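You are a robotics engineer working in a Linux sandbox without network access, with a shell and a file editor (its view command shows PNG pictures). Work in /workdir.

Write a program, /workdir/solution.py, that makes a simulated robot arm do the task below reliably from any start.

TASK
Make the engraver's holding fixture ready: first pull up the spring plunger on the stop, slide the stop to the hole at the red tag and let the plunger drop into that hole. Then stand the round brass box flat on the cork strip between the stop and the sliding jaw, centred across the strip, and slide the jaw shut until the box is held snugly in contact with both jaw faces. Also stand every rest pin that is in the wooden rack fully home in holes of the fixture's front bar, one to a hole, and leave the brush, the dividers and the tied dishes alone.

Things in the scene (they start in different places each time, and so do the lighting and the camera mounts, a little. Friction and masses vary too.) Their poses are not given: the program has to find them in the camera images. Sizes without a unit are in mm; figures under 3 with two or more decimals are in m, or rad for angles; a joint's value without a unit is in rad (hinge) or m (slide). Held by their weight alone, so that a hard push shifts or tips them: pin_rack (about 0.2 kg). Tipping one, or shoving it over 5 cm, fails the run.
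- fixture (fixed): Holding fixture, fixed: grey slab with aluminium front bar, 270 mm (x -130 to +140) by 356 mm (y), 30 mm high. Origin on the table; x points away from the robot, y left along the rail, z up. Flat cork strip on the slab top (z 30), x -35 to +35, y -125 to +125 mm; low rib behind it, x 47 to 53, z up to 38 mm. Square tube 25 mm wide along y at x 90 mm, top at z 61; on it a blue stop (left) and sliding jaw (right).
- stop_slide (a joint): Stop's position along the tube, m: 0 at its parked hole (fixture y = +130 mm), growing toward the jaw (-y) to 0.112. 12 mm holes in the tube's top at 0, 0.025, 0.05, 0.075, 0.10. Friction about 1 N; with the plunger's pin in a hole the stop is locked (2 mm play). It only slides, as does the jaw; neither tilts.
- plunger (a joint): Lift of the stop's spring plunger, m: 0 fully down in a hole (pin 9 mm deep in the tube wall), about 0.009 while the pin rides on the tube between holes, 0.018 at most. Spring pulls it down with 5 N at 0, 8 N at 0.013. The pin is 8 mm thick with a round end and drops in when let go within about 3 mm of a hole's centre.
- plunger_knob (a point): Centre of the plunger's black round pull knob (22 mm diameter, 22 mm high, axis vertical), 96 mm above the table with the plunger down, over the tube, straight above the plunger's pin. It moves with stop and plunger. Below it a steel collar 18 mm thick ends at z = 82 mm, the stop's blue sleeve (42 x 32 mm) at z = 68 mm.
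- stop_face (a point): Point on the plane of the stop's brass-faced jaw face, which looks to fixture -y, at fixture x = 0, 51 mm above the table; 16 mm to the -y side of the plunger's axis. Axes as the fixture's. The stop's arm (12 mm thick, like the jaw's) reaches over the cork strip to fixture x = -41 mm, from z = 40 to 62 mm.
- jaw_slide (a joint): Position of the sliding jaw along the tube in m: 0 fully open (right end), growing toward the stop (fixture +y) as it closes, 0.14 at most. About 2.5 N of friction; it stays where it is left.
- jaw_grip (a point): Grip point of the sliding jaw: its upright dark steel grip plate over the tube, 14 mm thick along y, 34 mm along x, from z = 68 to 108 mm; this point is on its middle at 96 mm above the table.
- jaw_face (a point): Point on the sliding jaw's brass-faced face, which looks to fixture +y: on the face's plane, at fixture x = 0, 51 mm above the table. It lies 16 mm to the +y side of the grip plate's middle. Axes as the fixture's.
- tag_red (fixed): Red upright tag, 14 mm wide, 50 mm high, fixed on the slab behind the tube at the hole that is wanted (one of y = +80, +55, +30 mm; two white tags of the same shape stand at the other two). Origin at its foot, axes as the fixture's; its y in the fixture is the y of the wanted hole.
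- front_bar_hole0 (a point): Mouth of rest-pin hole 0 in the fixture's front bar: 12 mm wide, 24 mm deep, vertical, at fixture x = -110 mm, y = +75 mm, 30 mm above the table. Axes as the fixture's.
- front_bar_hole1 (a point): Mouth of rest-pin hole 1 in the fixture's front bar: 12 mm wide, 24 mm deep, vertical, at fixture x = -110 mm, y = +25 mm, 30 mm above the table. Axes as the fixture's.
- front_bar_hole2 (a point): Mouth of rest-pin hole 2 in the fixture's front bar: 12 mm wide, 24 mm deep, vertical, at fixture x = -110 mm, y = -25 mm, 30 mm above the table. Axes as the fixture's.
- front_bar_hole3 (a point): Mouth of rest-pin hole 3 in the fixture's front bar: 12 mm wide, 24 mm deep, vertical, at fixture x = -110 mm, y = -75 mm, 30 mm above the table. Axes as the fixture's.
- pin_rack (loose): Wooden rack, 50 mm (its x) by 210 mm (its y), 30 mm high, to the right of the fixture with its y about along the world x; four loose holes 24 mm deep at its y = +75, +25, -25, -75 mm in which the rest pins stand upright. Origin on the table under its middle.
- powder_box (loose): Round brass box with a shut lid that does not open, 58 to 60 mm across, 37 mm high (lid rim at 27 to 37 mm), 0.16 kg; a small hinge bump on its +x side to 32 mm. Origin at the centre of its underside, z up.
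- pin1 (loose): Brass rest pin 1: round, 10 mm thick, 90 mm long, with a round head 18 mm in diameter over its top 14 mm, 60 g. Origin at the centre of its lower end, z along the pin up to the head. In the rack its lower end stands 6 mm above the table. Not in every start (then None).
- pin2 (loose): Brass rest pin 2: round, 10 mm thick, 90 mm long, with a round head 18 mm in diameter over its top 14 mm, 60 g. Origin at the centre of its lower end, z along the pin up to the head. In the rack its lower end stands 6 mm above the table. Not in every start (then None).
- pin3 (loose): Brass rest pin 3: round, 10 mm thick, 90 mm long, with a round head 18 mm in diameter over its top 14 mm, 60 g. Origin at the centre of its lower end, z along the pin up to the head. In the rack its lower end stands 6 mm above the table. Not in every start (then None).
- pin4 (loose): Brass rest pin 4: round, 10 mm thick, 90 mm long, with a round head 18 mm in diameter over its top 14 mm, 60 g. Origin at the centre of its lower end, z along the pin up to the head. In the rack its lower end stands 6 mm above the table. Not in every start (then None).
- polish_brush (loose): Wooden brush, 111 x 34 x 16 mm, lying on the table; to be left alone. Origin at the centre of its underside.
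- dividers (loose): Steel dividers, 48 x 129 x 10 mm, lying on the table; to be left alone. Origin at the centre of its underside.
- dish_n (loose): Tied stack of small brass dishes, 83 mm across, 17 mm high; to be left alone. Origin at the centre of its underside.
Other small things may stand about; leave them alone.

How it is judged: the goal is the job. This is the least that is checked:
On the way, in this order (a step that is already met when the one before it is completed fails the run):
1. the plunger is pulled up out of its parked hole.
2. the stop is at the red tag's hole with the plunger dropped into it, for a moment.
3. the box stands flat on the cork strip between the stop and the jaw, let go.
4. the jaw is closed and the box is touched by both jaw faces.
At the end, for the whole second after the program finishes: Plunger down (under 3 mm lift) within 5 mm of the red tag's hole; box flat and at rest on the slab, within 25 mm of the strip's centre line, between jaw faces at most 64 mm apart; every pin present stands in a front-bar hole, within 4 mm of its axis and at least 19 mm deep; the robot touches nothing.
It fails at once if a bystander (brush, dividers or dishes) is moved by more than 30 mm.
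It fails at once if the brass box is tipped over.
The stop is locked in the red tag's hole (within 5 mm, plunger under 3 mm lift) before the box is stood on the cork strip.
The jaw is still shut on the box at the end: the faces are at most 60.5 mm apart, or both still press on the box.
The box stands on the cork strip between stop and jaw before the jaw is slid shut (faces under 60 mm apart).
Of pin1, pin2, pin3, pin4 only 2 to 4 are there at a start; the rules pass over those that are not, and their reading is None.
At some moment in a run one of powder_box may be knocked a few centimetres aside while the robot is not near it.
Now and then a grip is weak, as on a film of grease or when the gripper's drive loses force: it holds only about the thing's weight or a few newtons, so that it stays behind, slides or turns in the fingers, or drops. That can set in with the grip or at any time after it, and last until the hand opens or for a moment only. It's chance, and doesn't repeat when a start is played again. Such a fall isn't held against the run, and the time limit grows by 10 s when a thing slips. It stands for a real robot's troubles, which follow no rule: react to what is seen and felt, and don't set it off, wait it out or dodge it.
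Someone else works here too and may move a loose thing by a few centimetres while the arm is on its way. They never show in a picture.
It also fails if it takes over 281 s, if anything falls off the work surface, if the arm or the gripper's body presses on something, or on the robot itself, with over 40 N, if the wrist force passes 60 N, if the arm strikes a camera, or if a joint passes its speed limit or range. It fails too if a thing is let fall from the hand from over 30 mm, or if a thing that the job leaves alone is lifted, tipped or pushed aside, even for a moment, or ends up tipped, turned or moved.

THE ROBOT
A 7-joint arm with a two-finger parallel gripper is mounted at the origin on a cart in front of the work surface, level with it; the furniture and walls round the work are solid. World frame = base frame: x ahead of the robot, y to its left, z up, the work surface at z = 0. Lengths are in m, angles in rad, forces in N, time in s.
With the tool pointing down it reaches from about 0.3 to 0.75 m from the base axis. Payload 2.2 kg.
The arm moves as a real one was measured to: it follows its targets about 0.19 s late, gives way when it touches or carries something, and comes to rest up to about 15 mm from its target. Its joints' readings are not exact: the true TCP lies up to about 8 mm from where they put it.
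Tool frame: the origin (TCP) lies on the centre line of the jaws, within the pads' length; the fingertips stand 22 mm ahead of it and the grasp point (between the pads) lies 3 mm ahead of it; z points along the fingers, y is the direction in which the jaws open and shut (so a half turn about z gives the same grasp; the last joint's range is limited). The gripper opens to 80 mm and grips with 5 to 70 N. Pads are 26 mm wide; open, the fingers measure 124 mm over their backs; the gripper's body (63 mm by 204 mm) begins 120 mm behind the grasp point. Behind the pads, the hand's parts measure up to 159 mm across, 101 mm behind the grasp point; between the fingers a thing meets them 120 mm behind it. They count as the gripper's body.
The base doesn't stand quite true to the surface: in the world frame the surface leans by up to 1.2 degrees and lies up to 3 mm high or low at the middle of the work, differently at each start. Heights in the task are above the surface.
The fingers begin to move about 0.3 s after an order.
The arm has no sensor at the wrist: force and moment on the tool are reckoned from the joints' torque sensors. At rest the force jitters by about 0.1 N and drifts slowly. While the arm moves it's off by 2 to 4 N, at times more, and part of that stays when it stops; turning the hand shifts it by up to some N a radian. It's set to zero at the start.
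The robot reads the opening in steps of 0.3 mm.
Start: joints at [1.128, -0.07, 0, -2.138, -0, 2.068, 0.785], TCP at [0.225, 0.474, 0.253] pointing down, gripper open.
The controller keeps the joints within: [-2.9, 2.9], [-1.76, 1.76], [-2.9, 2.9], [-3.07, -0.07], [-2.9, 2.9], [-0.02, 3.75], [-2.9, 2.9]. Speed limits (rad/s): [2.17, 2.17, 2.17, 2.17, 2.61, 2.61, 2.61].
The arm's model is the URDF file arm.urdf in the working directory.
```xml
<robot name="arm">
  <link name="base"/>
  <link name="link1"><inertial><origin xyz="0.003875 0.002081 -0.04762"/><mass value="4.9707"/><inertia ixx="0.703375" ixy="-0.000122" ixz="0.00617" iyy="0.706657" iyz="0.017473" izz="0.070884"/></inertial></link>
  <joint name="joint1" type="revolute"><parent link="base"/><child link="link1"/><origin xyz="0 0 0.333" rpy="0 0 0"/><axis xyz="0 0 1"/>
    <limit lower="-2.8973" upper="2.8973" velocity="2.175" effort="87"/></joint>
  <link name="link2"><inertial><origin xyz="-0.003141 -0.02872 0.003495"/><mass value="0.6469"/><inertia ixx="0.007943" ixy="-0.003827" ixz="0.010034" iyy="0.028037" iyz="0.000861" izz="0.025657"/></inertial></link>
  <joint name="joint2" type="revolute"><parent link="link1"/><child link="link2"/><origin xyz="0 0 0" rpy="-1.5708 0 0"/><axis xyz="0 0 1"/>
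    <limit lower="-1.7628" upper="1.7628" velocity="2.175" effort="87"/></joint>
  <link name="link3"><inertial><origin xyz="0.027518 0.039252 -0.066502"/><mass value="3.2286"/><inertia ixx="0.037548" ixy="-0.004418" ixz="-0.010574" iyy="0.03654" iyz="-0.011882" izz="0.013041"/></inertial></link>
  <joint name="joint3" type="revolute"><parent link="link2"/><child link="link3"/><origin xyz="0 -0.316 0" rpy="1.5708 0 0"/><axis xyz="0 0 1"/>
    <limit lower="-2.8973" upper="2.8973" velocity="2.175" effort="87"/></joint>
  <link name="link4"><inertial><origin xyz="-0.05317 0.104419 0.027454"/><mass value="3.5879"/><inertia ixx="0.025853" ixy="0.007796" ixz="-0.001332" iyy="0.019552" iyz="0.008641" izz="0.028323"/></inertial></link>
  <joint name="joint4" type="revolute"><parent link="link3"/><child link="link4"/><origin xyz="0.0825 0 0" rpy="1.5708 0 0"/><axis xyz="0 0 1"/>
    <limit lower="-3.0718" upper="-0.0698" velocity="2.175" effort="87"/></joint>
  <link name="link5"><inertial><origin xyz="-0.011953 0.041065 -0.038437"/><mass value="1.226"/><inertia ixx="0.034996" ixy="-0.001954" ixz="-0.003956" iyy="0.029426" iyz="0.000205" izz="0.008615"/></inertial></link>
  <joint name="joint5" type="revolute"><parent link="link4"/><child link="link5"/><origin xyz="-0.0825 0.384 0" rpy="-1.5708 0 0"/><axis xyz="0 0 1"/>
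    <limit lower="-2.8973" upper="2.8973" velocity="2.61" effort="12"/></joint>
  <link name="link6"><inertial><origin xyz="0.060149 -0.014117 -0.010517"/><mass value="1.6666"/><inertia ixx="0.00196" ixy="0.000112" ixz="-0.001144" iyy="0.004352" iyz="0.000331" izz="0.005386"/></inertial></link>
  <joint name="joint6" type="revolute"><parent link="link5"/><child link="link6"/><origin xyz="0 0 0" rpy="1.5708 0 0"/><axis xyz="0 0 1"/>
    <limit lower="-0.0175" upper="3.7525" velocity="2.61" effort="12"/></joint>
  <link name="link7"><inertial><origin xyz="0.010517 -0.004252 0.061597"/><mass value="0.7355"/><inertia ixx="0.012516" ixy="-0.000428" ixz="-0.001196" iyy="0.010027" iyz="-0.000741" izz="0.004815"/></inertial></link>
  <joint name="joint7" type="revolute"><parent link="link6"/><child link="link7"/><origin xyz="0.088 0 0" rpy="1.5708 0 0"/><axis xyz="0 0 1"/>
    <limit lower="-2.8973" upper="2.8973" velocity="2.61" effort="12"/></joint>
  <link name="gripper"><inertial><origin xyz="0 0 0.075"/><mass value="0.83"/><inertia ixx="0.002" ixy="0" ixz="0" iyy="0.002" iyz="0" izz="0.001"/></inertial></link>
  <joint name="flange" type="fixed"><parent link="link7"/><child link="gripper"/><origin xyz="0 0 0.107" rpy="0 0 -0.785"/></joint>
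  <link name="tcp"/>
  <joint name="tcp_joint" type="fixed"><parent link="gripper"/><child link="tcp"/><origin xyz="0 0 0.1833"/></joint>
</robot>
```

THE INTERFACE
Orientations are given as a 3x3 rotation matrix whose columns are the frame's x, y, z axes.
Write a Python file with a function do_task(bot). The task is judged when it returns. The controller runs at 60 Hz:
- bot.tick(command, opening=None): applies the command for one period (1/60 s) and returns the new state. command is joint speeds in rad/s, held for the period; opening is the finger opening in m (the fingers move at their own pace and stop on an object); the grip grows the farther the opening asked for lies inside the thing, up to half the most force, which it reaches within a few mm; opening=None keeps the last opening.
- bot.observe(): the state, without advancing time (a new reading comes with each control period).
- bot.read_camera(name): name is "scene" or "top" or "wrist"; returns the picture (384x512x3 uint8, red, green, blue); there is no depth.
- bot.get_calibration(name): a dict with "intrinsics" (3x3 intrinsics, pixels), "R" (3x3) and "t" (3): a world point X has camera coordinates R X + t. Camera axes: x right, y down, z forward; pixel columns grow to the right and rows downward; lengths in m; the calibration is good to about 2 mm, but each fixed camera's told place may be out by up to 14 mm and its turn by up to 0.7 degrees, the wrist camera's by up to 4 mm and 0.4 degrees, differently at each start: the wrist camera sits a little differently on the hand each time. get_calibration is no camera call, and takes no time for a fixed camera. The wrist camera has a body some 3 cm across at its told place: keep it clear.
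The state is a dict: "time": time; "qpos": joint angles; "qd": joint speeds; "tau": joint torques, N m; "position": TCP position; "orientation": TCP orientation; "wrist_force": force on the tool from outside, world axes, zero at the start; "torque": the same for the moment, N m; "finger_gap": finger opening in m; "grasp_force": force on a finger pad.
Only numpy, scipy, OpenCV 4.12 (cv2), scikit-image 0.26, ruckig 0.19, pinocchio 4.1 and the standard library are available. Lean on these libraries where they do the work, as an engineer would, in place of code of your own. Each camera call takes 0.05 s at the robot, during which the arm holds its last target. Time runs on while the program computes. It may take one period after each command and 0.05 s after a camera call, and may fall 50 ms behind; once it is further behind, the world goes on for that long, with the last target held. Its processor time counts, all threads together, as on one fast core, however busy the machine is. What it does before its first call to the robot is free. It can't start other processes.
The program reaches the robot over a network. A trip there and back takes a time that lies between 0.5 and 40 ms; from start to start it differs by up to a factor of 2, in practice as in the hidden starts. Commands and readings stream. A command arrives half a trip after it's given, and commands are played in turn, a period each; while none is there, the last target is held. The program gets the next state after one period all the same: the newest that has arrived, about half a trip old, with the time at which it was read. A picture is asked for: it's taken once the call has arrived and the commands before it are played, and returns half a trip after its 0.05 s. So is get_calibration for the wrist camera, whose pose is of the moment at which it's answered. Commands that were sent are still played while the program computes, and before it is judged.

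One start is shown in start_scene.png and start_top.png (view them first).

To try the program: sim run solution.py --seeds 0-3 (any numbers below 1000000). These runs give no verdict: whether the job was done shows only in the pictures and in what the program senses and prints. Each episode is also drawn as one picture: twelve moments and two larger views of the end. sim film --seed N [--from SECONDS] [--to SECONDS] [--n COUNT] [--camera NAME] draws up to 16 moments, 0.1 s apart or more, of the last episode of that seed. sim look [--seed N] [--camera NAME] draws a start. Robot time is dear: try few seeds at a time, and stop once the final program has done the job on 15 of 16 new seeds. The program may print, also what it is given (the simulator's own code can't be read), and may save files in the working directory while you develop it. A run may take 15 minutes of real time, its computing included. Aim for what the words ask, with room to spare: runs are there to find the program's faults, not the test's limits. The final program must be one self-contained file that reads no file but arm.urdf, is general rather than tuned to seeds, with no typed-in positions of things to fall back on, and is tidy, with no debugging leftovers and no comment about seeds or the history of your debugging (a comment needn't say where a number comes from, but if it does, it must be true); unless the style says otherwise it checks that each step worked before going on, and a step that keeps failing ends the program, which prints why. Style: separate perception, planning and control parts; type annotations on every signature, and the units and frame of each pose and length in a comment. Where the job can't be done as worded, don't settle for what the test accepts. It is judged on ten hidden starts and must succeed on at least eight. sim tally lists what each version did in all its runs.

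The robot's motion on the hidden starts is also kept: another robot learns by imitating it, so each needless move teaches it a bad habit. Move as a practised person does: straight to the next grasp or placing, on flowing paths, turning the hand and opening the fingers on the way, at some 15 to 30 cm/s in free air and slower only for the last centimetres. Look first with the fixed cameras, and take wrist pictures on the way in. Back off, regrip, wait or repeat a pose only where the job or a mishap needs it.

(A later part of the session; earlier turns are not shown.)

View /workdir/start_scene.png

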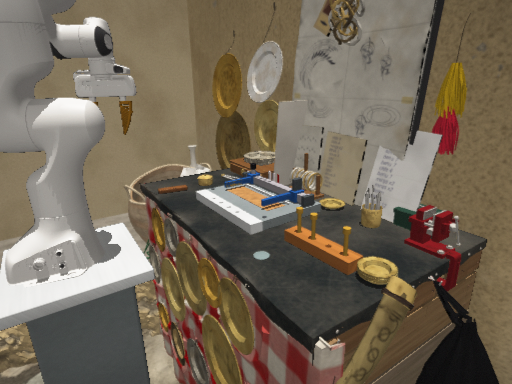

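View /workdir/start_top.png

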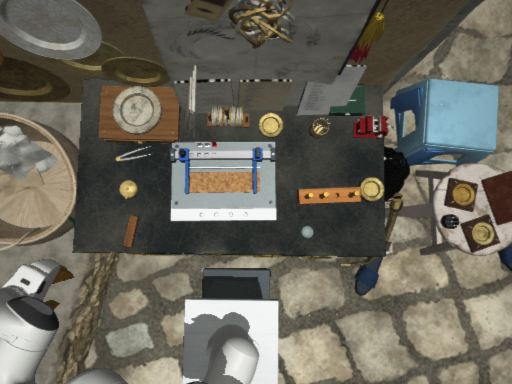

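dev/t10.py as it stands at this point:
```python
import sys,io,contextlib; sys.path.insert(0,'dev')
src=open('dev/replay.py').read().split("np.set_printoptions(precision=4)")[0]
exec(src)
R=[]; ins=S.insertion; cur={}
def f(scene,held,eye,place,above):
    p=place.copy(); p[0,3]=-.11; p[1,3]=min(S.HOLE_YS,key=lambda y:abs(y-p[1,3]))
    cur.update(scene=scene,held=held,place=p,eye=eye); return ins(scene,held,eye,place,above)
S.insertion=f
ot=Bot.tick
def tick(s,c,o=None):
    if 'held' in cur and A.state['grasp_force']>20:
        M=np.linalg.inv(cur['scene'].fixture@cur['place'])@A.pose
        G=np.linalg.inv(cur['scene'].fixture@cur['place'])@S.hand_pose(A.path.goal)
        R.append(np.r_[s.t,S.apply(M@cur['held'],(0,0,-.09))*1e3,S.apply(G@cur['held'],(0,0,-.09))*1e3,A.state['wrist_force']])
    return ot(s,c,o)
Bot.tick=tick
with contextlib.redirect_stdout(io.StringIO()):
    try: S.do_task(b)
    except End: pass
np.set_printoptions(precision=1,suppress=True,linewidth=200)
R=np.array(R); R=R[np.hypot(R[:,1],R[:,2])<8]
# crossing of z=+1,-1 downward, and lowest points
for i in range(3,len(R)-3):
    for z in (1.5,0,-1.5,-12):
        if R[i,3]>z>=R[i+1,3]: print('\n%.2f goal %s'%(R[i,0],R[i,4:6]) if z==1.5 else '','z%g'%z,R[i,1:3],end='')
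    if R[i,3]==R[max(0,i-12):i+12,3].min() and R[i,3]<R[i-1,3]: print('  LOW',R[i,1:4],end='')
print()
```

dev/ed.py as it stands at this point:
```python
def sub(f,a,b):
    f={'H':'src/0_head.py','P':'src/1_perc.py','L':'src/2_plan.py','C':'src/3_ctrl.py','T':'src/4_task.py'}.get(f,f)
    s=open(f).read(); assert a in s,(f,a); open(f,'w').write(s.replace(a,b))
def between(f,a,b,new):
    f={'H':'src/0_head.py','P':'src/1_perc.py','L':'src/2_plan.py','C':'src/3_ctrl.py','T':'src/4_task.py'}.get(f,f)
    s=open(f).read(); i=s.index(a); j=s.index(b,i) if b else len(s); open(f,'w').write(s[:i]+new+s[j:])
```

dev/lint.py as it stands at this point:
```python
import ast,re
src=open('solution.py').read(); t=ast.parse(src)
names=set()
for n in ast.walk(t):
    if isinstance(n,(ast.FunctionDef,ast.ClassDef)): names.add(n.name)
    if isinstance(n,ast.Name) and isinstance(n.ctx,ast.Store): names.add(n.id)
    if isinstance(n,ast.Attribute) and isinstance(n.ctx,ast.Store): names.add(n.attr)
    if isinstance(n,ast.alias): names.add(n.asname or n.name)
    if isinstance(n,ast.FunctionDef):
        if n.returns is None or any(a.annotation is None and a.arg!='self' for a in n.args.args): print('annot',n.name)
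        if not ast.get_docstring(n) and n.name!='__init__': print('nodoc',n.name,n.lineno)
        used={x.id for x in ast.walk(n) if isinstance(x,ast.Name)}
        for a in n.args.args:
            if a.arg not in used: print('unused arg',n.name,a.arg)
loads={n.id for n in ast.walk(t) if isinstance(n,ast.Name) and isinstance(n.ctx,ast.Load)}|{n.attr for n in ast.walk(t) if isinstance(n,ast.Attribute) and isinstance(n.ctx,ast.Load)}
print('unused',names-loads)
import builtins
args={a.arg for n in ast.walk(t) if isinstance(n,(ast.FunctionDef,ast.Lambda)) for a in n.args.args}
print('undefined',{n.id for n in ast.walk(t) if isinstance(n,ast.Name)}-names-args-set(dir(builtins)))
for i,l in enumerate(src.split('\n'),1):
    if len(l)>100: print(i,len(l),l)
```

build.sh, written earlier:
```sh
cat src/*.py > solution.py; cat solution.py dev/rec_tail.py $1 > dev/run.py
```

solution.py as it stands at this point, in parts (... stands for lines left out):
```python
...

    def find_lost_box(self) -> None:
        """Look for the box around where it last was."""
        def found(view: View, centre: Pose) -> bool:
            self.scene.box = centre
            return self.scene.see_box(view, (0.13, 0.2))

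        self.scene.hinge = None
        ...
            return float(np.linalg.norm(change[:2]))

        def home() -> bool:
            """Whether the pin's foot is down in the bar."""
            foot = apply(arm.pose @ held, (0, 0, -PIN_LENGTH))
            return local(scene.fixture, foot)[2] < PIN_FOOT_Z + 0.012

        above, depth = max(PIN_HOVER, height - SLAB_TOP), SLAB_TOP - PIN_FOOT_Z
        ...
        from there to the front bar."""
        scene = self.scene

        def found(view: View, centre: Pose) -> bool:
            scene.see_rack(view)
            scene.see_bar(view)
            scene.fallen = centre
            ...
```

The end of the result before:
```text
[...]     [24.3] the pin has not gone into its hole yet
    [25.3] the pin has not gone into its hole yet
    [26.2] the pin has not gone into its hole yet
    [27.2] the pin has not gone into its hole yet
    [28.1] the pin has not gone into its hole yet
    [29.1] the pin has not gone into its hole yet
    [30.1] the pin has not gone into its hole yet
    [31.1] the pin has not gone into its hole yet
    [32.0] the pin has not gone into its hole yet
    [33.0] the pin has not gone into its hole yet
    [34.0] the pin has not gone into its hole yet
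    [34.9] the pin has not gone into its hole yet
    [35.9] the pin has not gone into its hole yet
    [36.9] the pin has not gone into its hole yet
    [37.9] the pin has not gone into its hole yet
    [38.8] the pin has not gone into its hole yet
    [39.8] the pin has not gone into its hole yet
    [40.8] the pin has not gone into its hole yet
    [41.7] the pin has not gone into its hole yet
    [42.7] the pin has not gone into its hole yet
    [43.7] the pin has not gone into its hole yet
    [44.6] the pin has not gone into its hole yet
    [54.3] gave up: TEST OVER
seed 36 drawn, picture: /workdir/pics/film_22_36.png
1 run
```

```bash
cd /workdir && python dev/replay.py r24960747 21 40 | awk '/^#/{split($2,a,"=");t=a[2]} t>21' | grep -v "hue_of\|fit_rack\|fit_fix"; cp v0.png va.png; python dev/t10.py r24960747; python dev/replay.py r25117879 22 47 | awk '/^#/{split($2,a,"=");t=a[2]} t>22' | grep -v "hue_of\|fit_rack\|not gone";python dev/t10.py r25117879 | head;  python dev/replay.py r25117879 22 28 >/dev/null; sim film --seed 36 --from 23.6 --to 47 --n 12 --camera wrist
```

View /workdir/va.png

View /workdir/p.png

```text
#11 t=23.50 speed 0.005
      pins_shown [ 0. nan nan nan] 0ms
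      find_head None 6ms
      pins_shown [0. 0. 0. 0.] 0ms
      find_lying_pin ([476.0, -213.8, 5.4, -1.12, 0.18, -87.08], 0.61) 78ms
      find_lying_pin ([474.9, -198.6, 35.2, -1.12, 0.18, -87.08], 0.55) 79ms
      find_lying_pin ([474.9, -198.6, 35.2, -1.12, 0.18, -87.08], 0.62) 79ms
#12 t=24.77 speed 0.174
      find_lying_pin ([474.8, -218.0, 5.4, -1.11, 0.2, -84.08], 0.49) 58ms
      find_lying_pin ([474.9, -196.9, 35.2, -1.1, 0.21, -83.05], 0.69) 57ms
      find_lying_pin ([474.7, -197.7, 35.2, -1.1, 0.23, -81.08], 0.63) 66ms
#13 t=25.35 speed 0.106
      find_lying_pin ([475.2, -216.2, 5.4, -1.09, 0.24, -80.05], 0.49) 61ms
      find_lying_pin ([473.6, -194.8, 35.2, -1.12, 0.18, -87.08], 0.56) 58ms
      find_lying_pin ([476.7, -150.0, 34.7, -1.26, -0.27, -129.16], 0.09) 59ms
#14 t=33.76 speed 0.135
      find_lying_pin ([555.0, 329.9, -1.7, 0.19, 1.14, 93.67], 0.76) 58ms
#15 t=34.36 speed 0.080
      find_lying_pin ([552.1, 328.6, -1.6, 0.16, 1.13, 90.67], 0.82) 56ms
#16 t=38.81 speed 0.055
      fit_held_pin [-13.2, -0.1, 11.5, -166.66, 0.79, 64.43] 34/36 12ms
#17 t=39.58 speed 0.078
      fit_held_pin [-13.3, -0.1, 11.6, -166.58, 0.75, 64.75] 36/36 32ms
the pin has not gone into its hole yet
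the pin has not gone into its hole yet
the pin has not gone into its hole yet
log ended

40.01 goal [-0.6 -0.1] z1.5 [ 3.2 -0.1] z0 [ 1.4 -0.2] z-1.5 [-2.  -0.2]  LOW [-2.3 -0.3 -1.6]
41.16 goal [ 0. -0.] z1.5 [-0.4  0.6] z0 [-0.7  0.4] z-1.5 [-0.6  0.4]  LOW [-1.2  0.1 -1.9]
42.19 goal [ 1.3 -0. ] z1.5 [0.8 0. ] z0 [ 0.6 -0.1] z-1.5 [ 0.6 -0.2]  LOW [ 0.1 -0.4 -1.7]
43.16 goal [-1.3 -0. ] z1.5 [-1.1 -0.2] z0 [-1.3 -0.3] z-1.5 [-1.4 -0.4] z-12 [-1.5 -0.7]  LOW [ -2.2  -0.4 -25.4]
#11 t=23.07 speed 0.167
      fit_fixture [539.7, -2.5, 2.5, -1.05, 0.91, -0.86] 177/195 11ms
      fit_held_pin [-1.6, -0.2, -4.9, 179.62, -0.01, 1.0] 24/27 18ms
#12 t=23.52 speed 0.049
      fit_fixture [540.7, -2.2, 3.1, -0.99, 0.89, -0.86] 171/203 10ms
      fit_held_pin [-2.2, -0.2, -4.1, 179.43, -0.01, 0.25] 24/28 14ms
#13 t=47.12 speed 0.003
      fit_fixture [540.6, -5.3, 3.5, -1.03, 0.96, -1.08] 151/179 5ms
      fit_fixture [540.6, -5.4, 3.4, -1.02, 1.01, -1.08] 151/179 5ms
      search_rack [533.9, -284.5, 9.4, -1.08, 0.95, -8.08] 19ms
      fit_fixture [540.5, -5.4, 3.4, -1.01, 1.06, -1.09] 151/179 7ms
      pins_shown [0. 0. 1. 0.] 0ms
#14 t=48.65 speed 0.265
      fit_fixture [536.2, -8.5, -2.4, -1.51, 1.08, -1.05] 176/203 5ms
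      pins_shown [0.     0.     1.     0.0148] 0ms
      find_head [536.3, -357.0, 102.8, -1.58, 0.99, -8.07] 6ms
#15 t=49.10 speed 0.139
      fit_fixture [534.6, -7.4, -4.0, -1.62, 1.2, -0.94] 110/122 4ms
      pins_shown [0.058 0.    1.    0.   ] 0ms
      find_head [534.1, -355.4, 101.7, -1.69, 1.1, -7.9] 6ms
#16 t=52.02 speed 0.144
      fit_fixture [538.8, -3.0, 1.3, -1.21, 1.15, -0.8] 164/186 5ms
      fit_held_pin [-0.6, -0.2, -2.1, -179.31, -0.01, 1.12] 28/30 21ms
#17 t=52.46 speed 0.040
      fit_fixture [539.5, -2.8, 1.7, -0.99, 1.09, -0.84] 165/196 5ms
      fit_held_pin [-1.0, -0.4, -1.5, -179.6, -0.0, 1.27] 29/30 10ms
log ended

23.93 goal [-0.6 -0.1] z1.5 [0.  0.1] z0 [-0.3 -0.1] z-1.5 [-0.3 -0.2]  LOW [ 0.7 -0.5 -9.1]  LOW [-0.2 -0.3 -9.1]  LOW [ 1.6 -0.3 -9.1]  LOW [-0.8 -0.  -9.1]  LOW [-0.1 -0.8 -9.1]  LOW [ 1.2  1.1 -9.1]  LOW [-0.5 -0.8 -9.1]  LOW [-0.8  1.  -9.1]  LOW [ 1.9  0.3 -9.1]  LOW [ 2.3 -0.7 -9.1]  LOW [ 2.1  0.9 -9. ]  LOW [-1.1 -0.7 -9.1]  LOW [-2.1  0.8 -9.1]  LOW [-1.6  0.3 -9.1]  LOW [-0.8 -1.5 -9.1]  LOW [ 0.2  1.7 -9. ]  LOW [ 2.7 -0.7 -9.1]  LOW [ 3.5  0.8 -9.1]  LOW [ 1.8 -1.5 -9.1]  LOW [ 1.1  1.7 -9. ]  LOW [ 3.1  0.4 -9.1]  LOW [-0.3 -1.4 -9.1]  LOW [-0.4  1.6 -9. ]
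52.88 goal [-0.6 -0.2] z1.5 [ 0.3 -0.7] z0 [-0.  -0.9] z-1.5 [-0.4 -1. ] z-12 [-0.5 -0.4]  LOW [  0.   -0.2 -27.5]
picture: /workdir/pics/part_2_36.png
```

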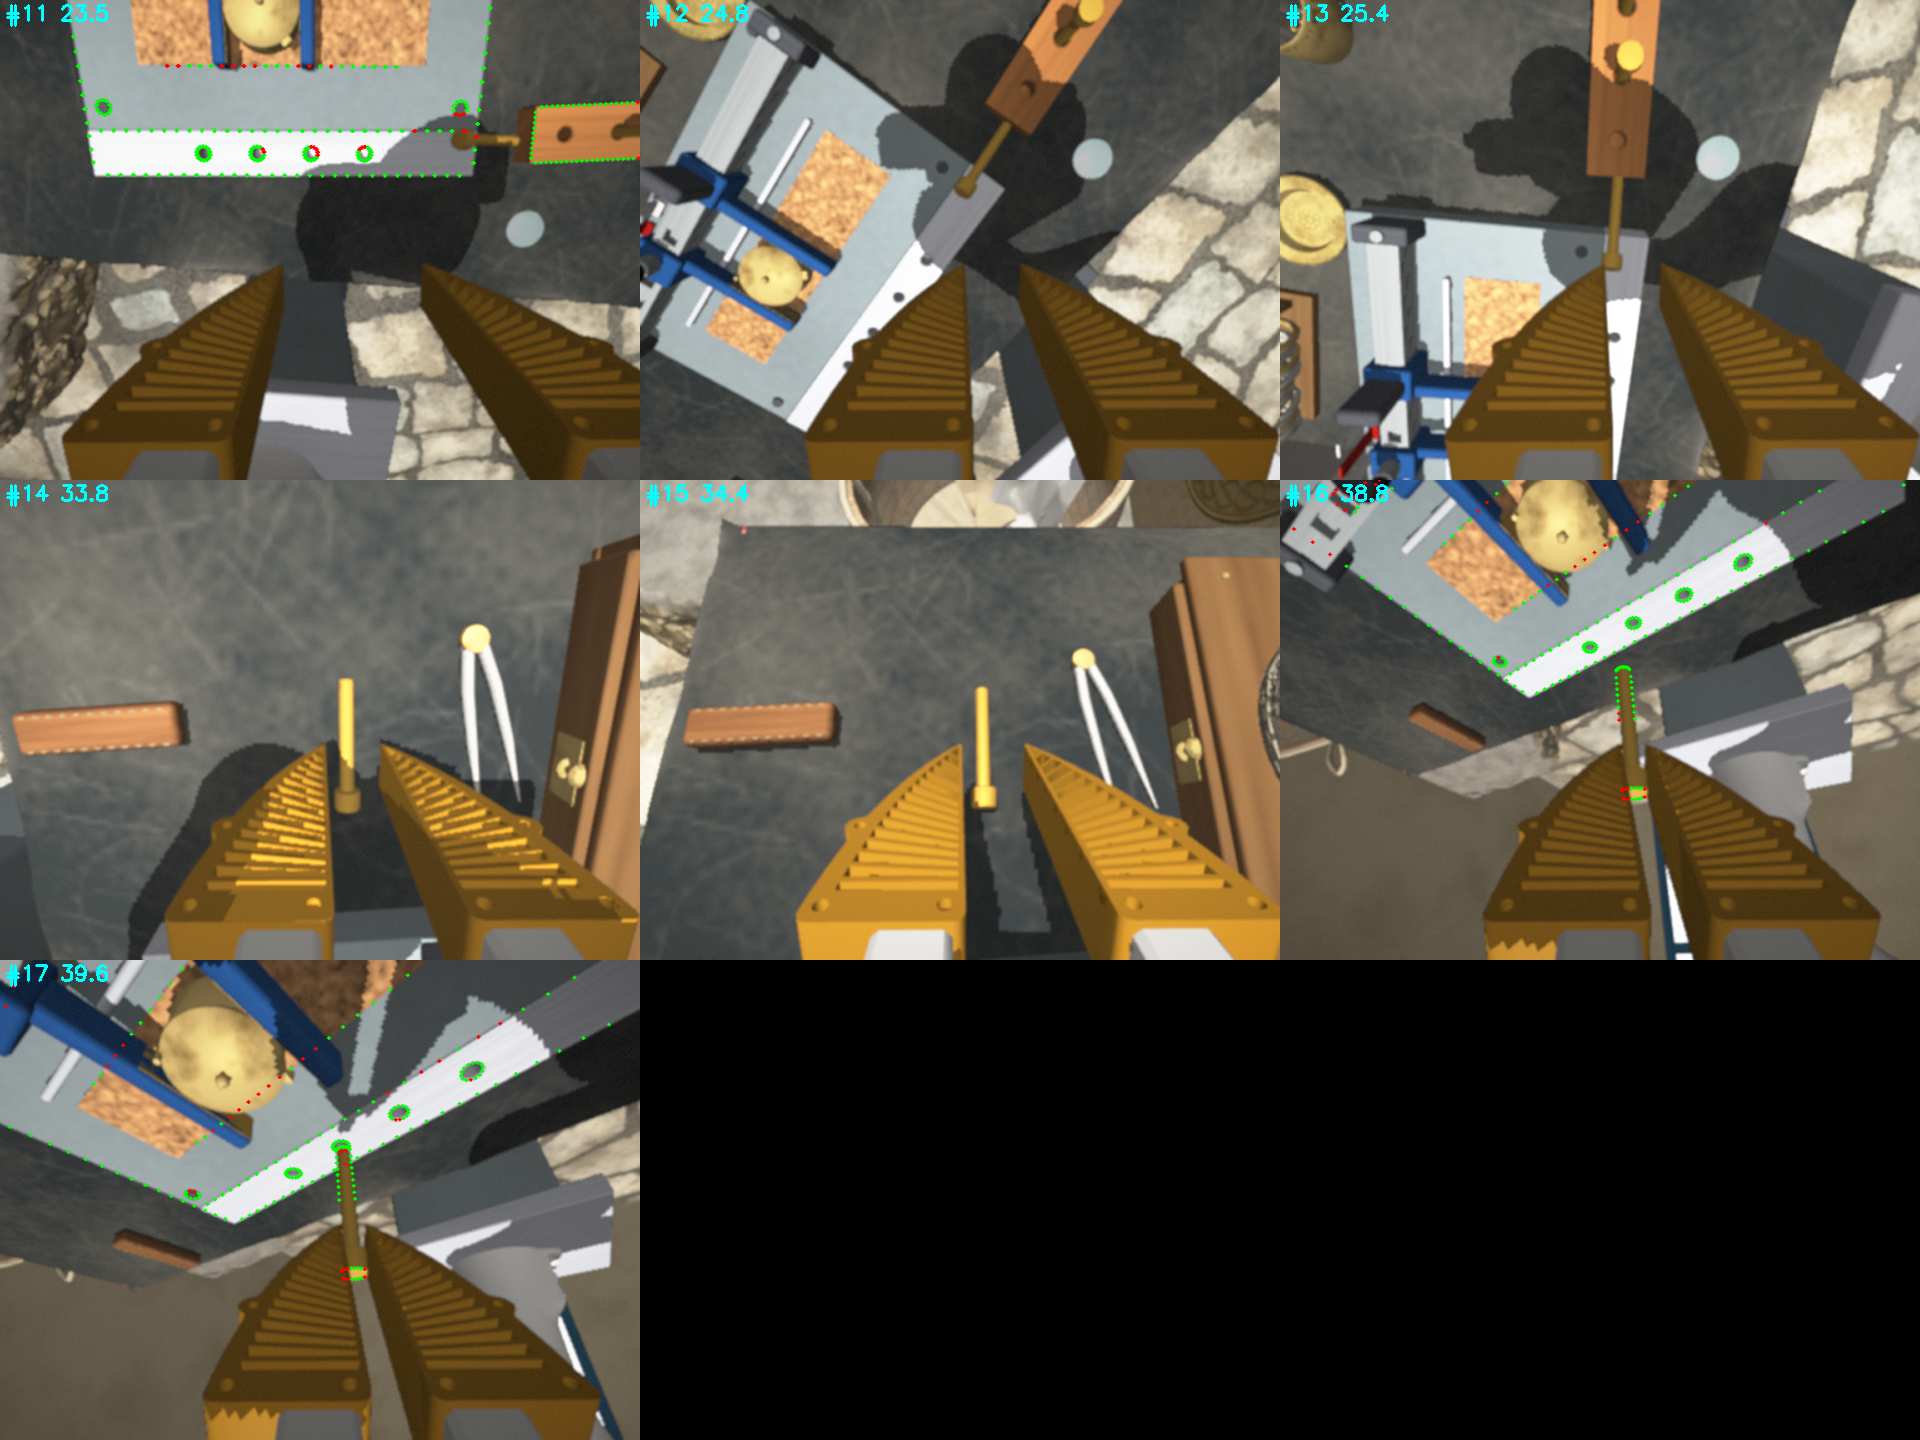

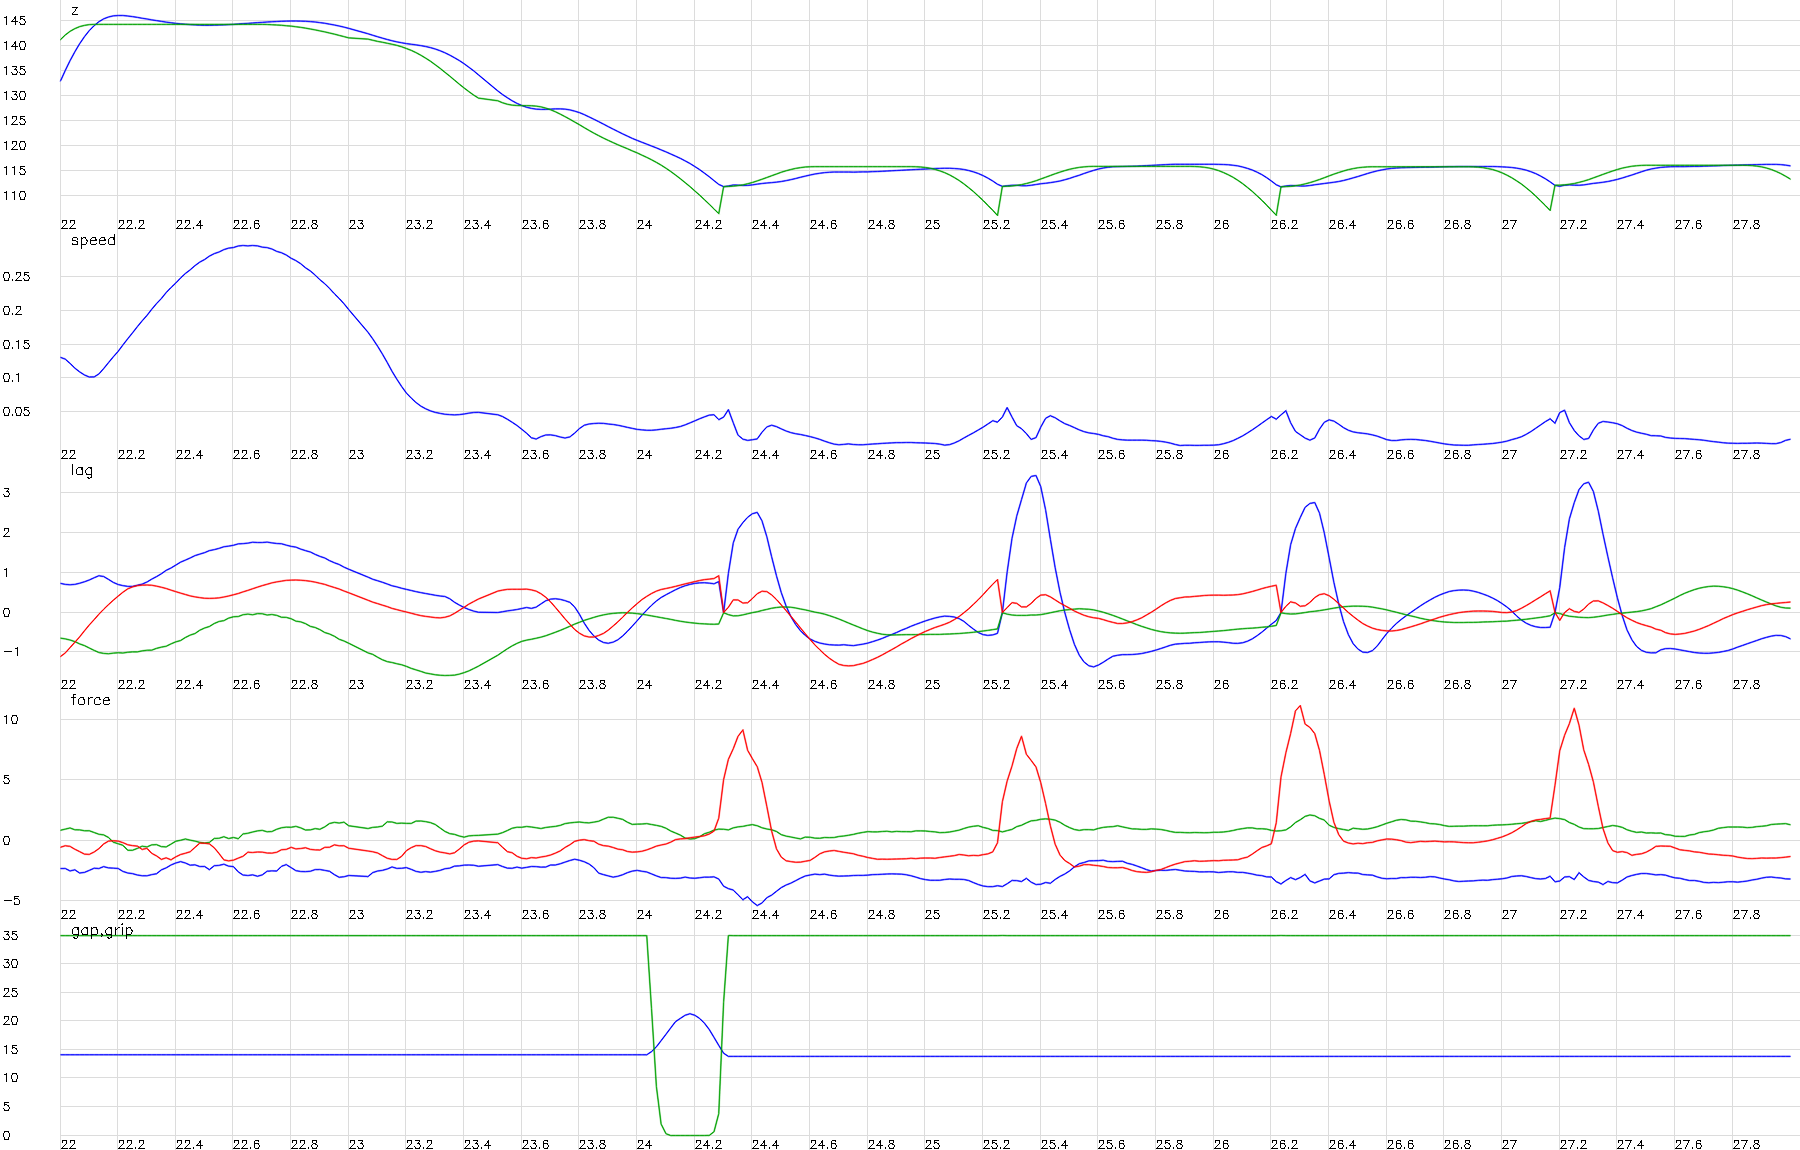

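```bash
cd /workdir && PYTHONPATH=dev:$PYTHONPATH python - <<'E'
from ed import *
sub('T','''            """Whether the pin's foot is down in the bar."""''','''            """Whether the pin has come to a stop inside the hole. If it has slid in the fingers,
            the hand then stands higher than planned."""''')
sub('T','[2] < PIN_FOOT_Z + 0.012','[2] < SLAB_TOP - 0.007')
sub('T','''        def found(view: View, centre: Pose) -> bool:
            scene.see_rack''','''        def found(view: View, centre: Pose) -> bool:
            """Whether the pin shows, be it in a hole or lying about."""
            scene.see_rack''')
sub('T','''        def found(view: View, centre: Pose) -> bool:
            self.scene.box''','''        def found(view: View, centre: Pose) -> bool:
            """Whether the box shows."""
            self.scene.box''')
E
sh dev/build.sh; python dev/lint.py; sim run solution.py --seeds 104-107
```

```text
nodoc inside 224
nodoc closed 1234
unused {'annotations', '_', 'do_task', '__init__'}
undefined {'failure'}
seed 104: ran (48.86 s, 0.06 s of it while the program computed)
  peaks (forces smoothed over 0.04 s; joint_speed as a share of its limit): {'wrist_N': 10.59, 'joint_speed': 0.41}; upsets: ['powder_box knocked at 33.4 s']
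  printed:
    done: stop locked, box clamped, 4 pins in the front bar
seed 105: ran (45.42 s, 0.07 s of it while the program computed)
  peaks (forces smoothed over 0.04 s; joint_speed as a share of its limit): {'wrist_N': 10.33, 'joint_speed': 0.53}; upsets: ['powder_box was moved 29 mm at 7.8 s']
  printed:
    the grip gave way on lifting
    done: stop locked, box clamped, 3 pins in the front bar
seed 106: ran (36.21 s)
  peaks (forces smoothed over 0.04 s; joint_speed as a share of its limit): {'wrist_N': 10.88, 'joint_speed': 0.48}
  printed:
    the last look shows something amiss
    done: stop locked, box clamped, 2 pins in the front bar
seed 107: ran (44.78 s, 0.08 s of it while the program computed)
  peaks (forces smoothed over 0.04 s; joint_speed as a share of its limit): {'wrist_N': 10.46, 'joint_speed': 0.57}; upsets: ['powder_box knocked at 19.4 s']
  printed:
    the grip gave way on lifting
    done: stop locked, box clamped, 3 pins in the front bar
seed 104 drawn, picture: /workdir/pics/film_26_104.png
seed 105 drawn, picture: /workdir/pics/film_26_105.png
seed 106 drawn, picture: /workdir/pics/film_26_106.png
seed 107 drawn, picture: /workdir/pics/film_26_107.png
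4 run
```

View /workdir/pics/film_26_106.png

```bash
cd /workdir && sim film --seed 106 --from 31.5 --to 36 --n 9 --camera wrist; cat > dev/ends.py <<'E'
import cv2,sys,glob,os,numpy as np
rows=[]
for s in sys.argv[1:]:
    a=cv2.imread(max(glob.glob(f'pics/film_*_{s}.png'),key=os.path.getmtime))[675:]
    z=np.hstack([a[:330,:600],cv2.resize(a[120:330,680:1080],(630,330),interpolation=cv2.INTER_CUBIC)]); cv2.putText(z,s,(10,50),0,1,(0,255,255),2); rows.append(z)
cv2.imwrite('ends.png',np.vstack(rows))
E
python dev/ends.py 104 105 106 107
```

View /workdir/ends.png

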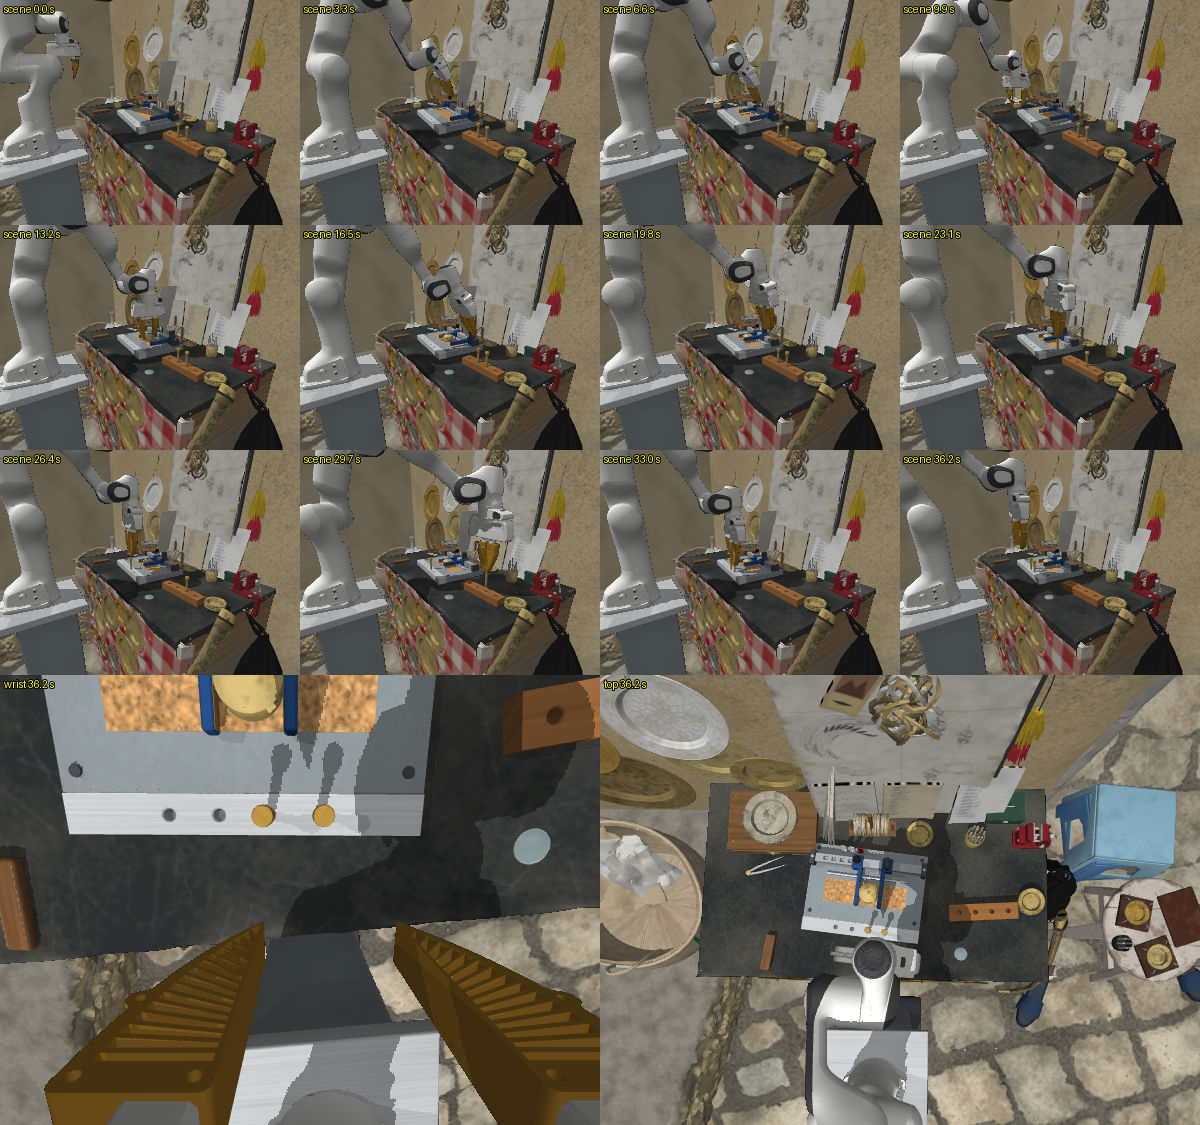

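```text
picture: /workdir/pics/part_3_106.png
```

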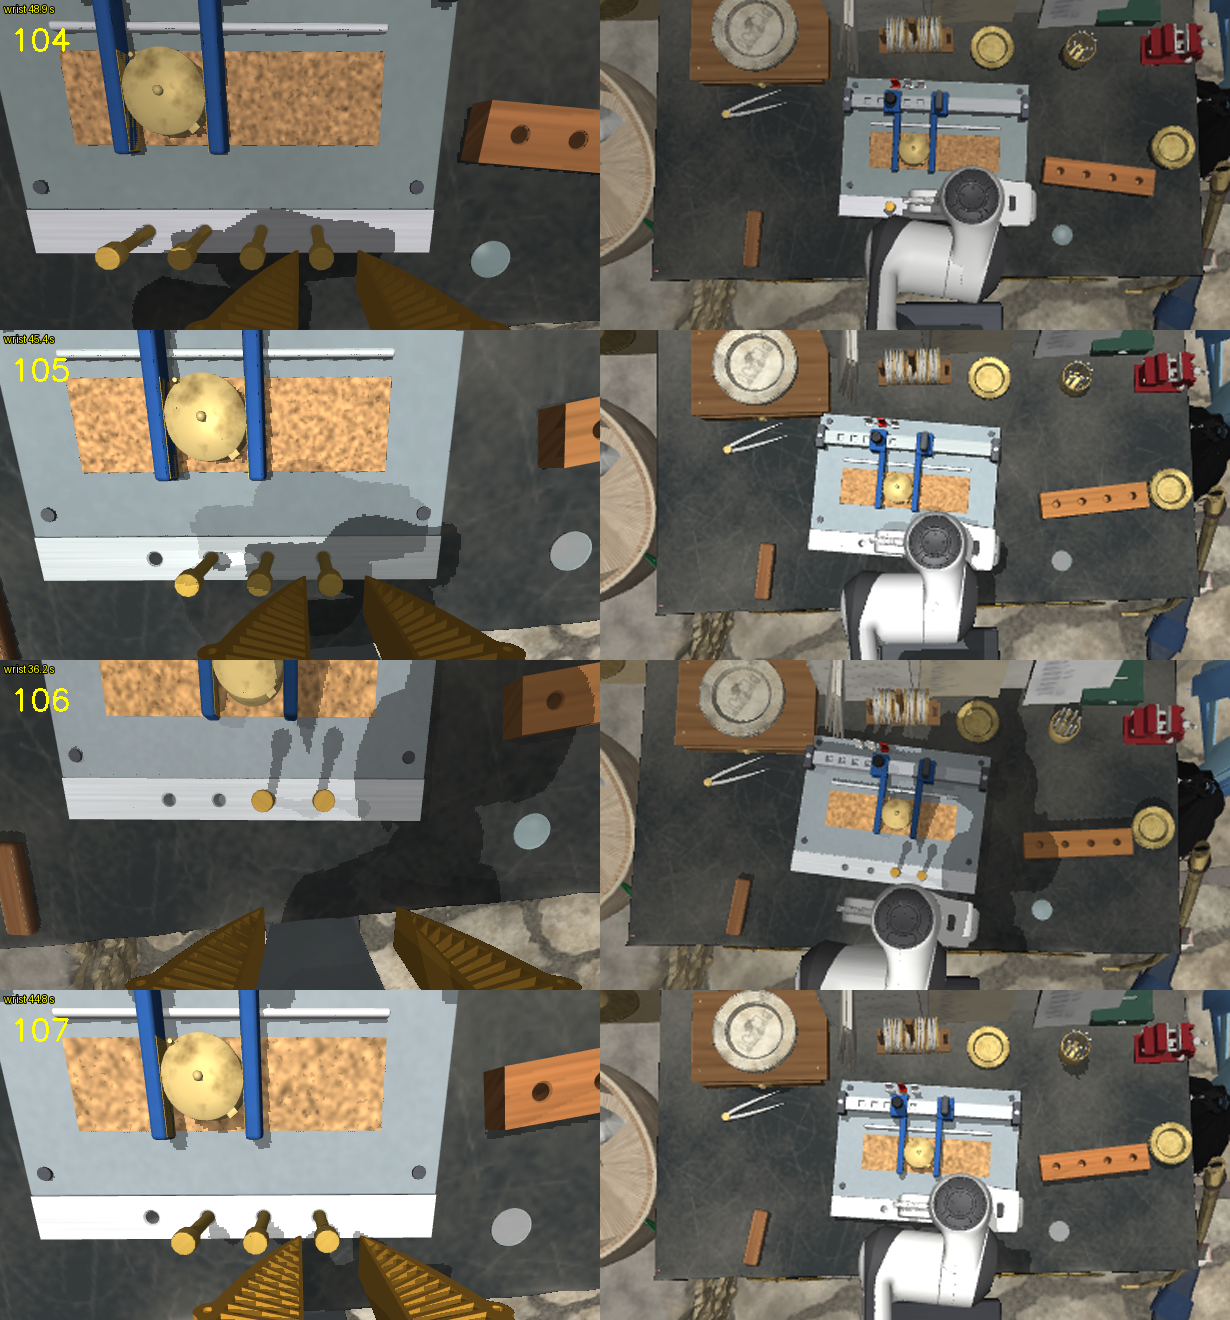

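View /workdir/pics/part_3_106.png

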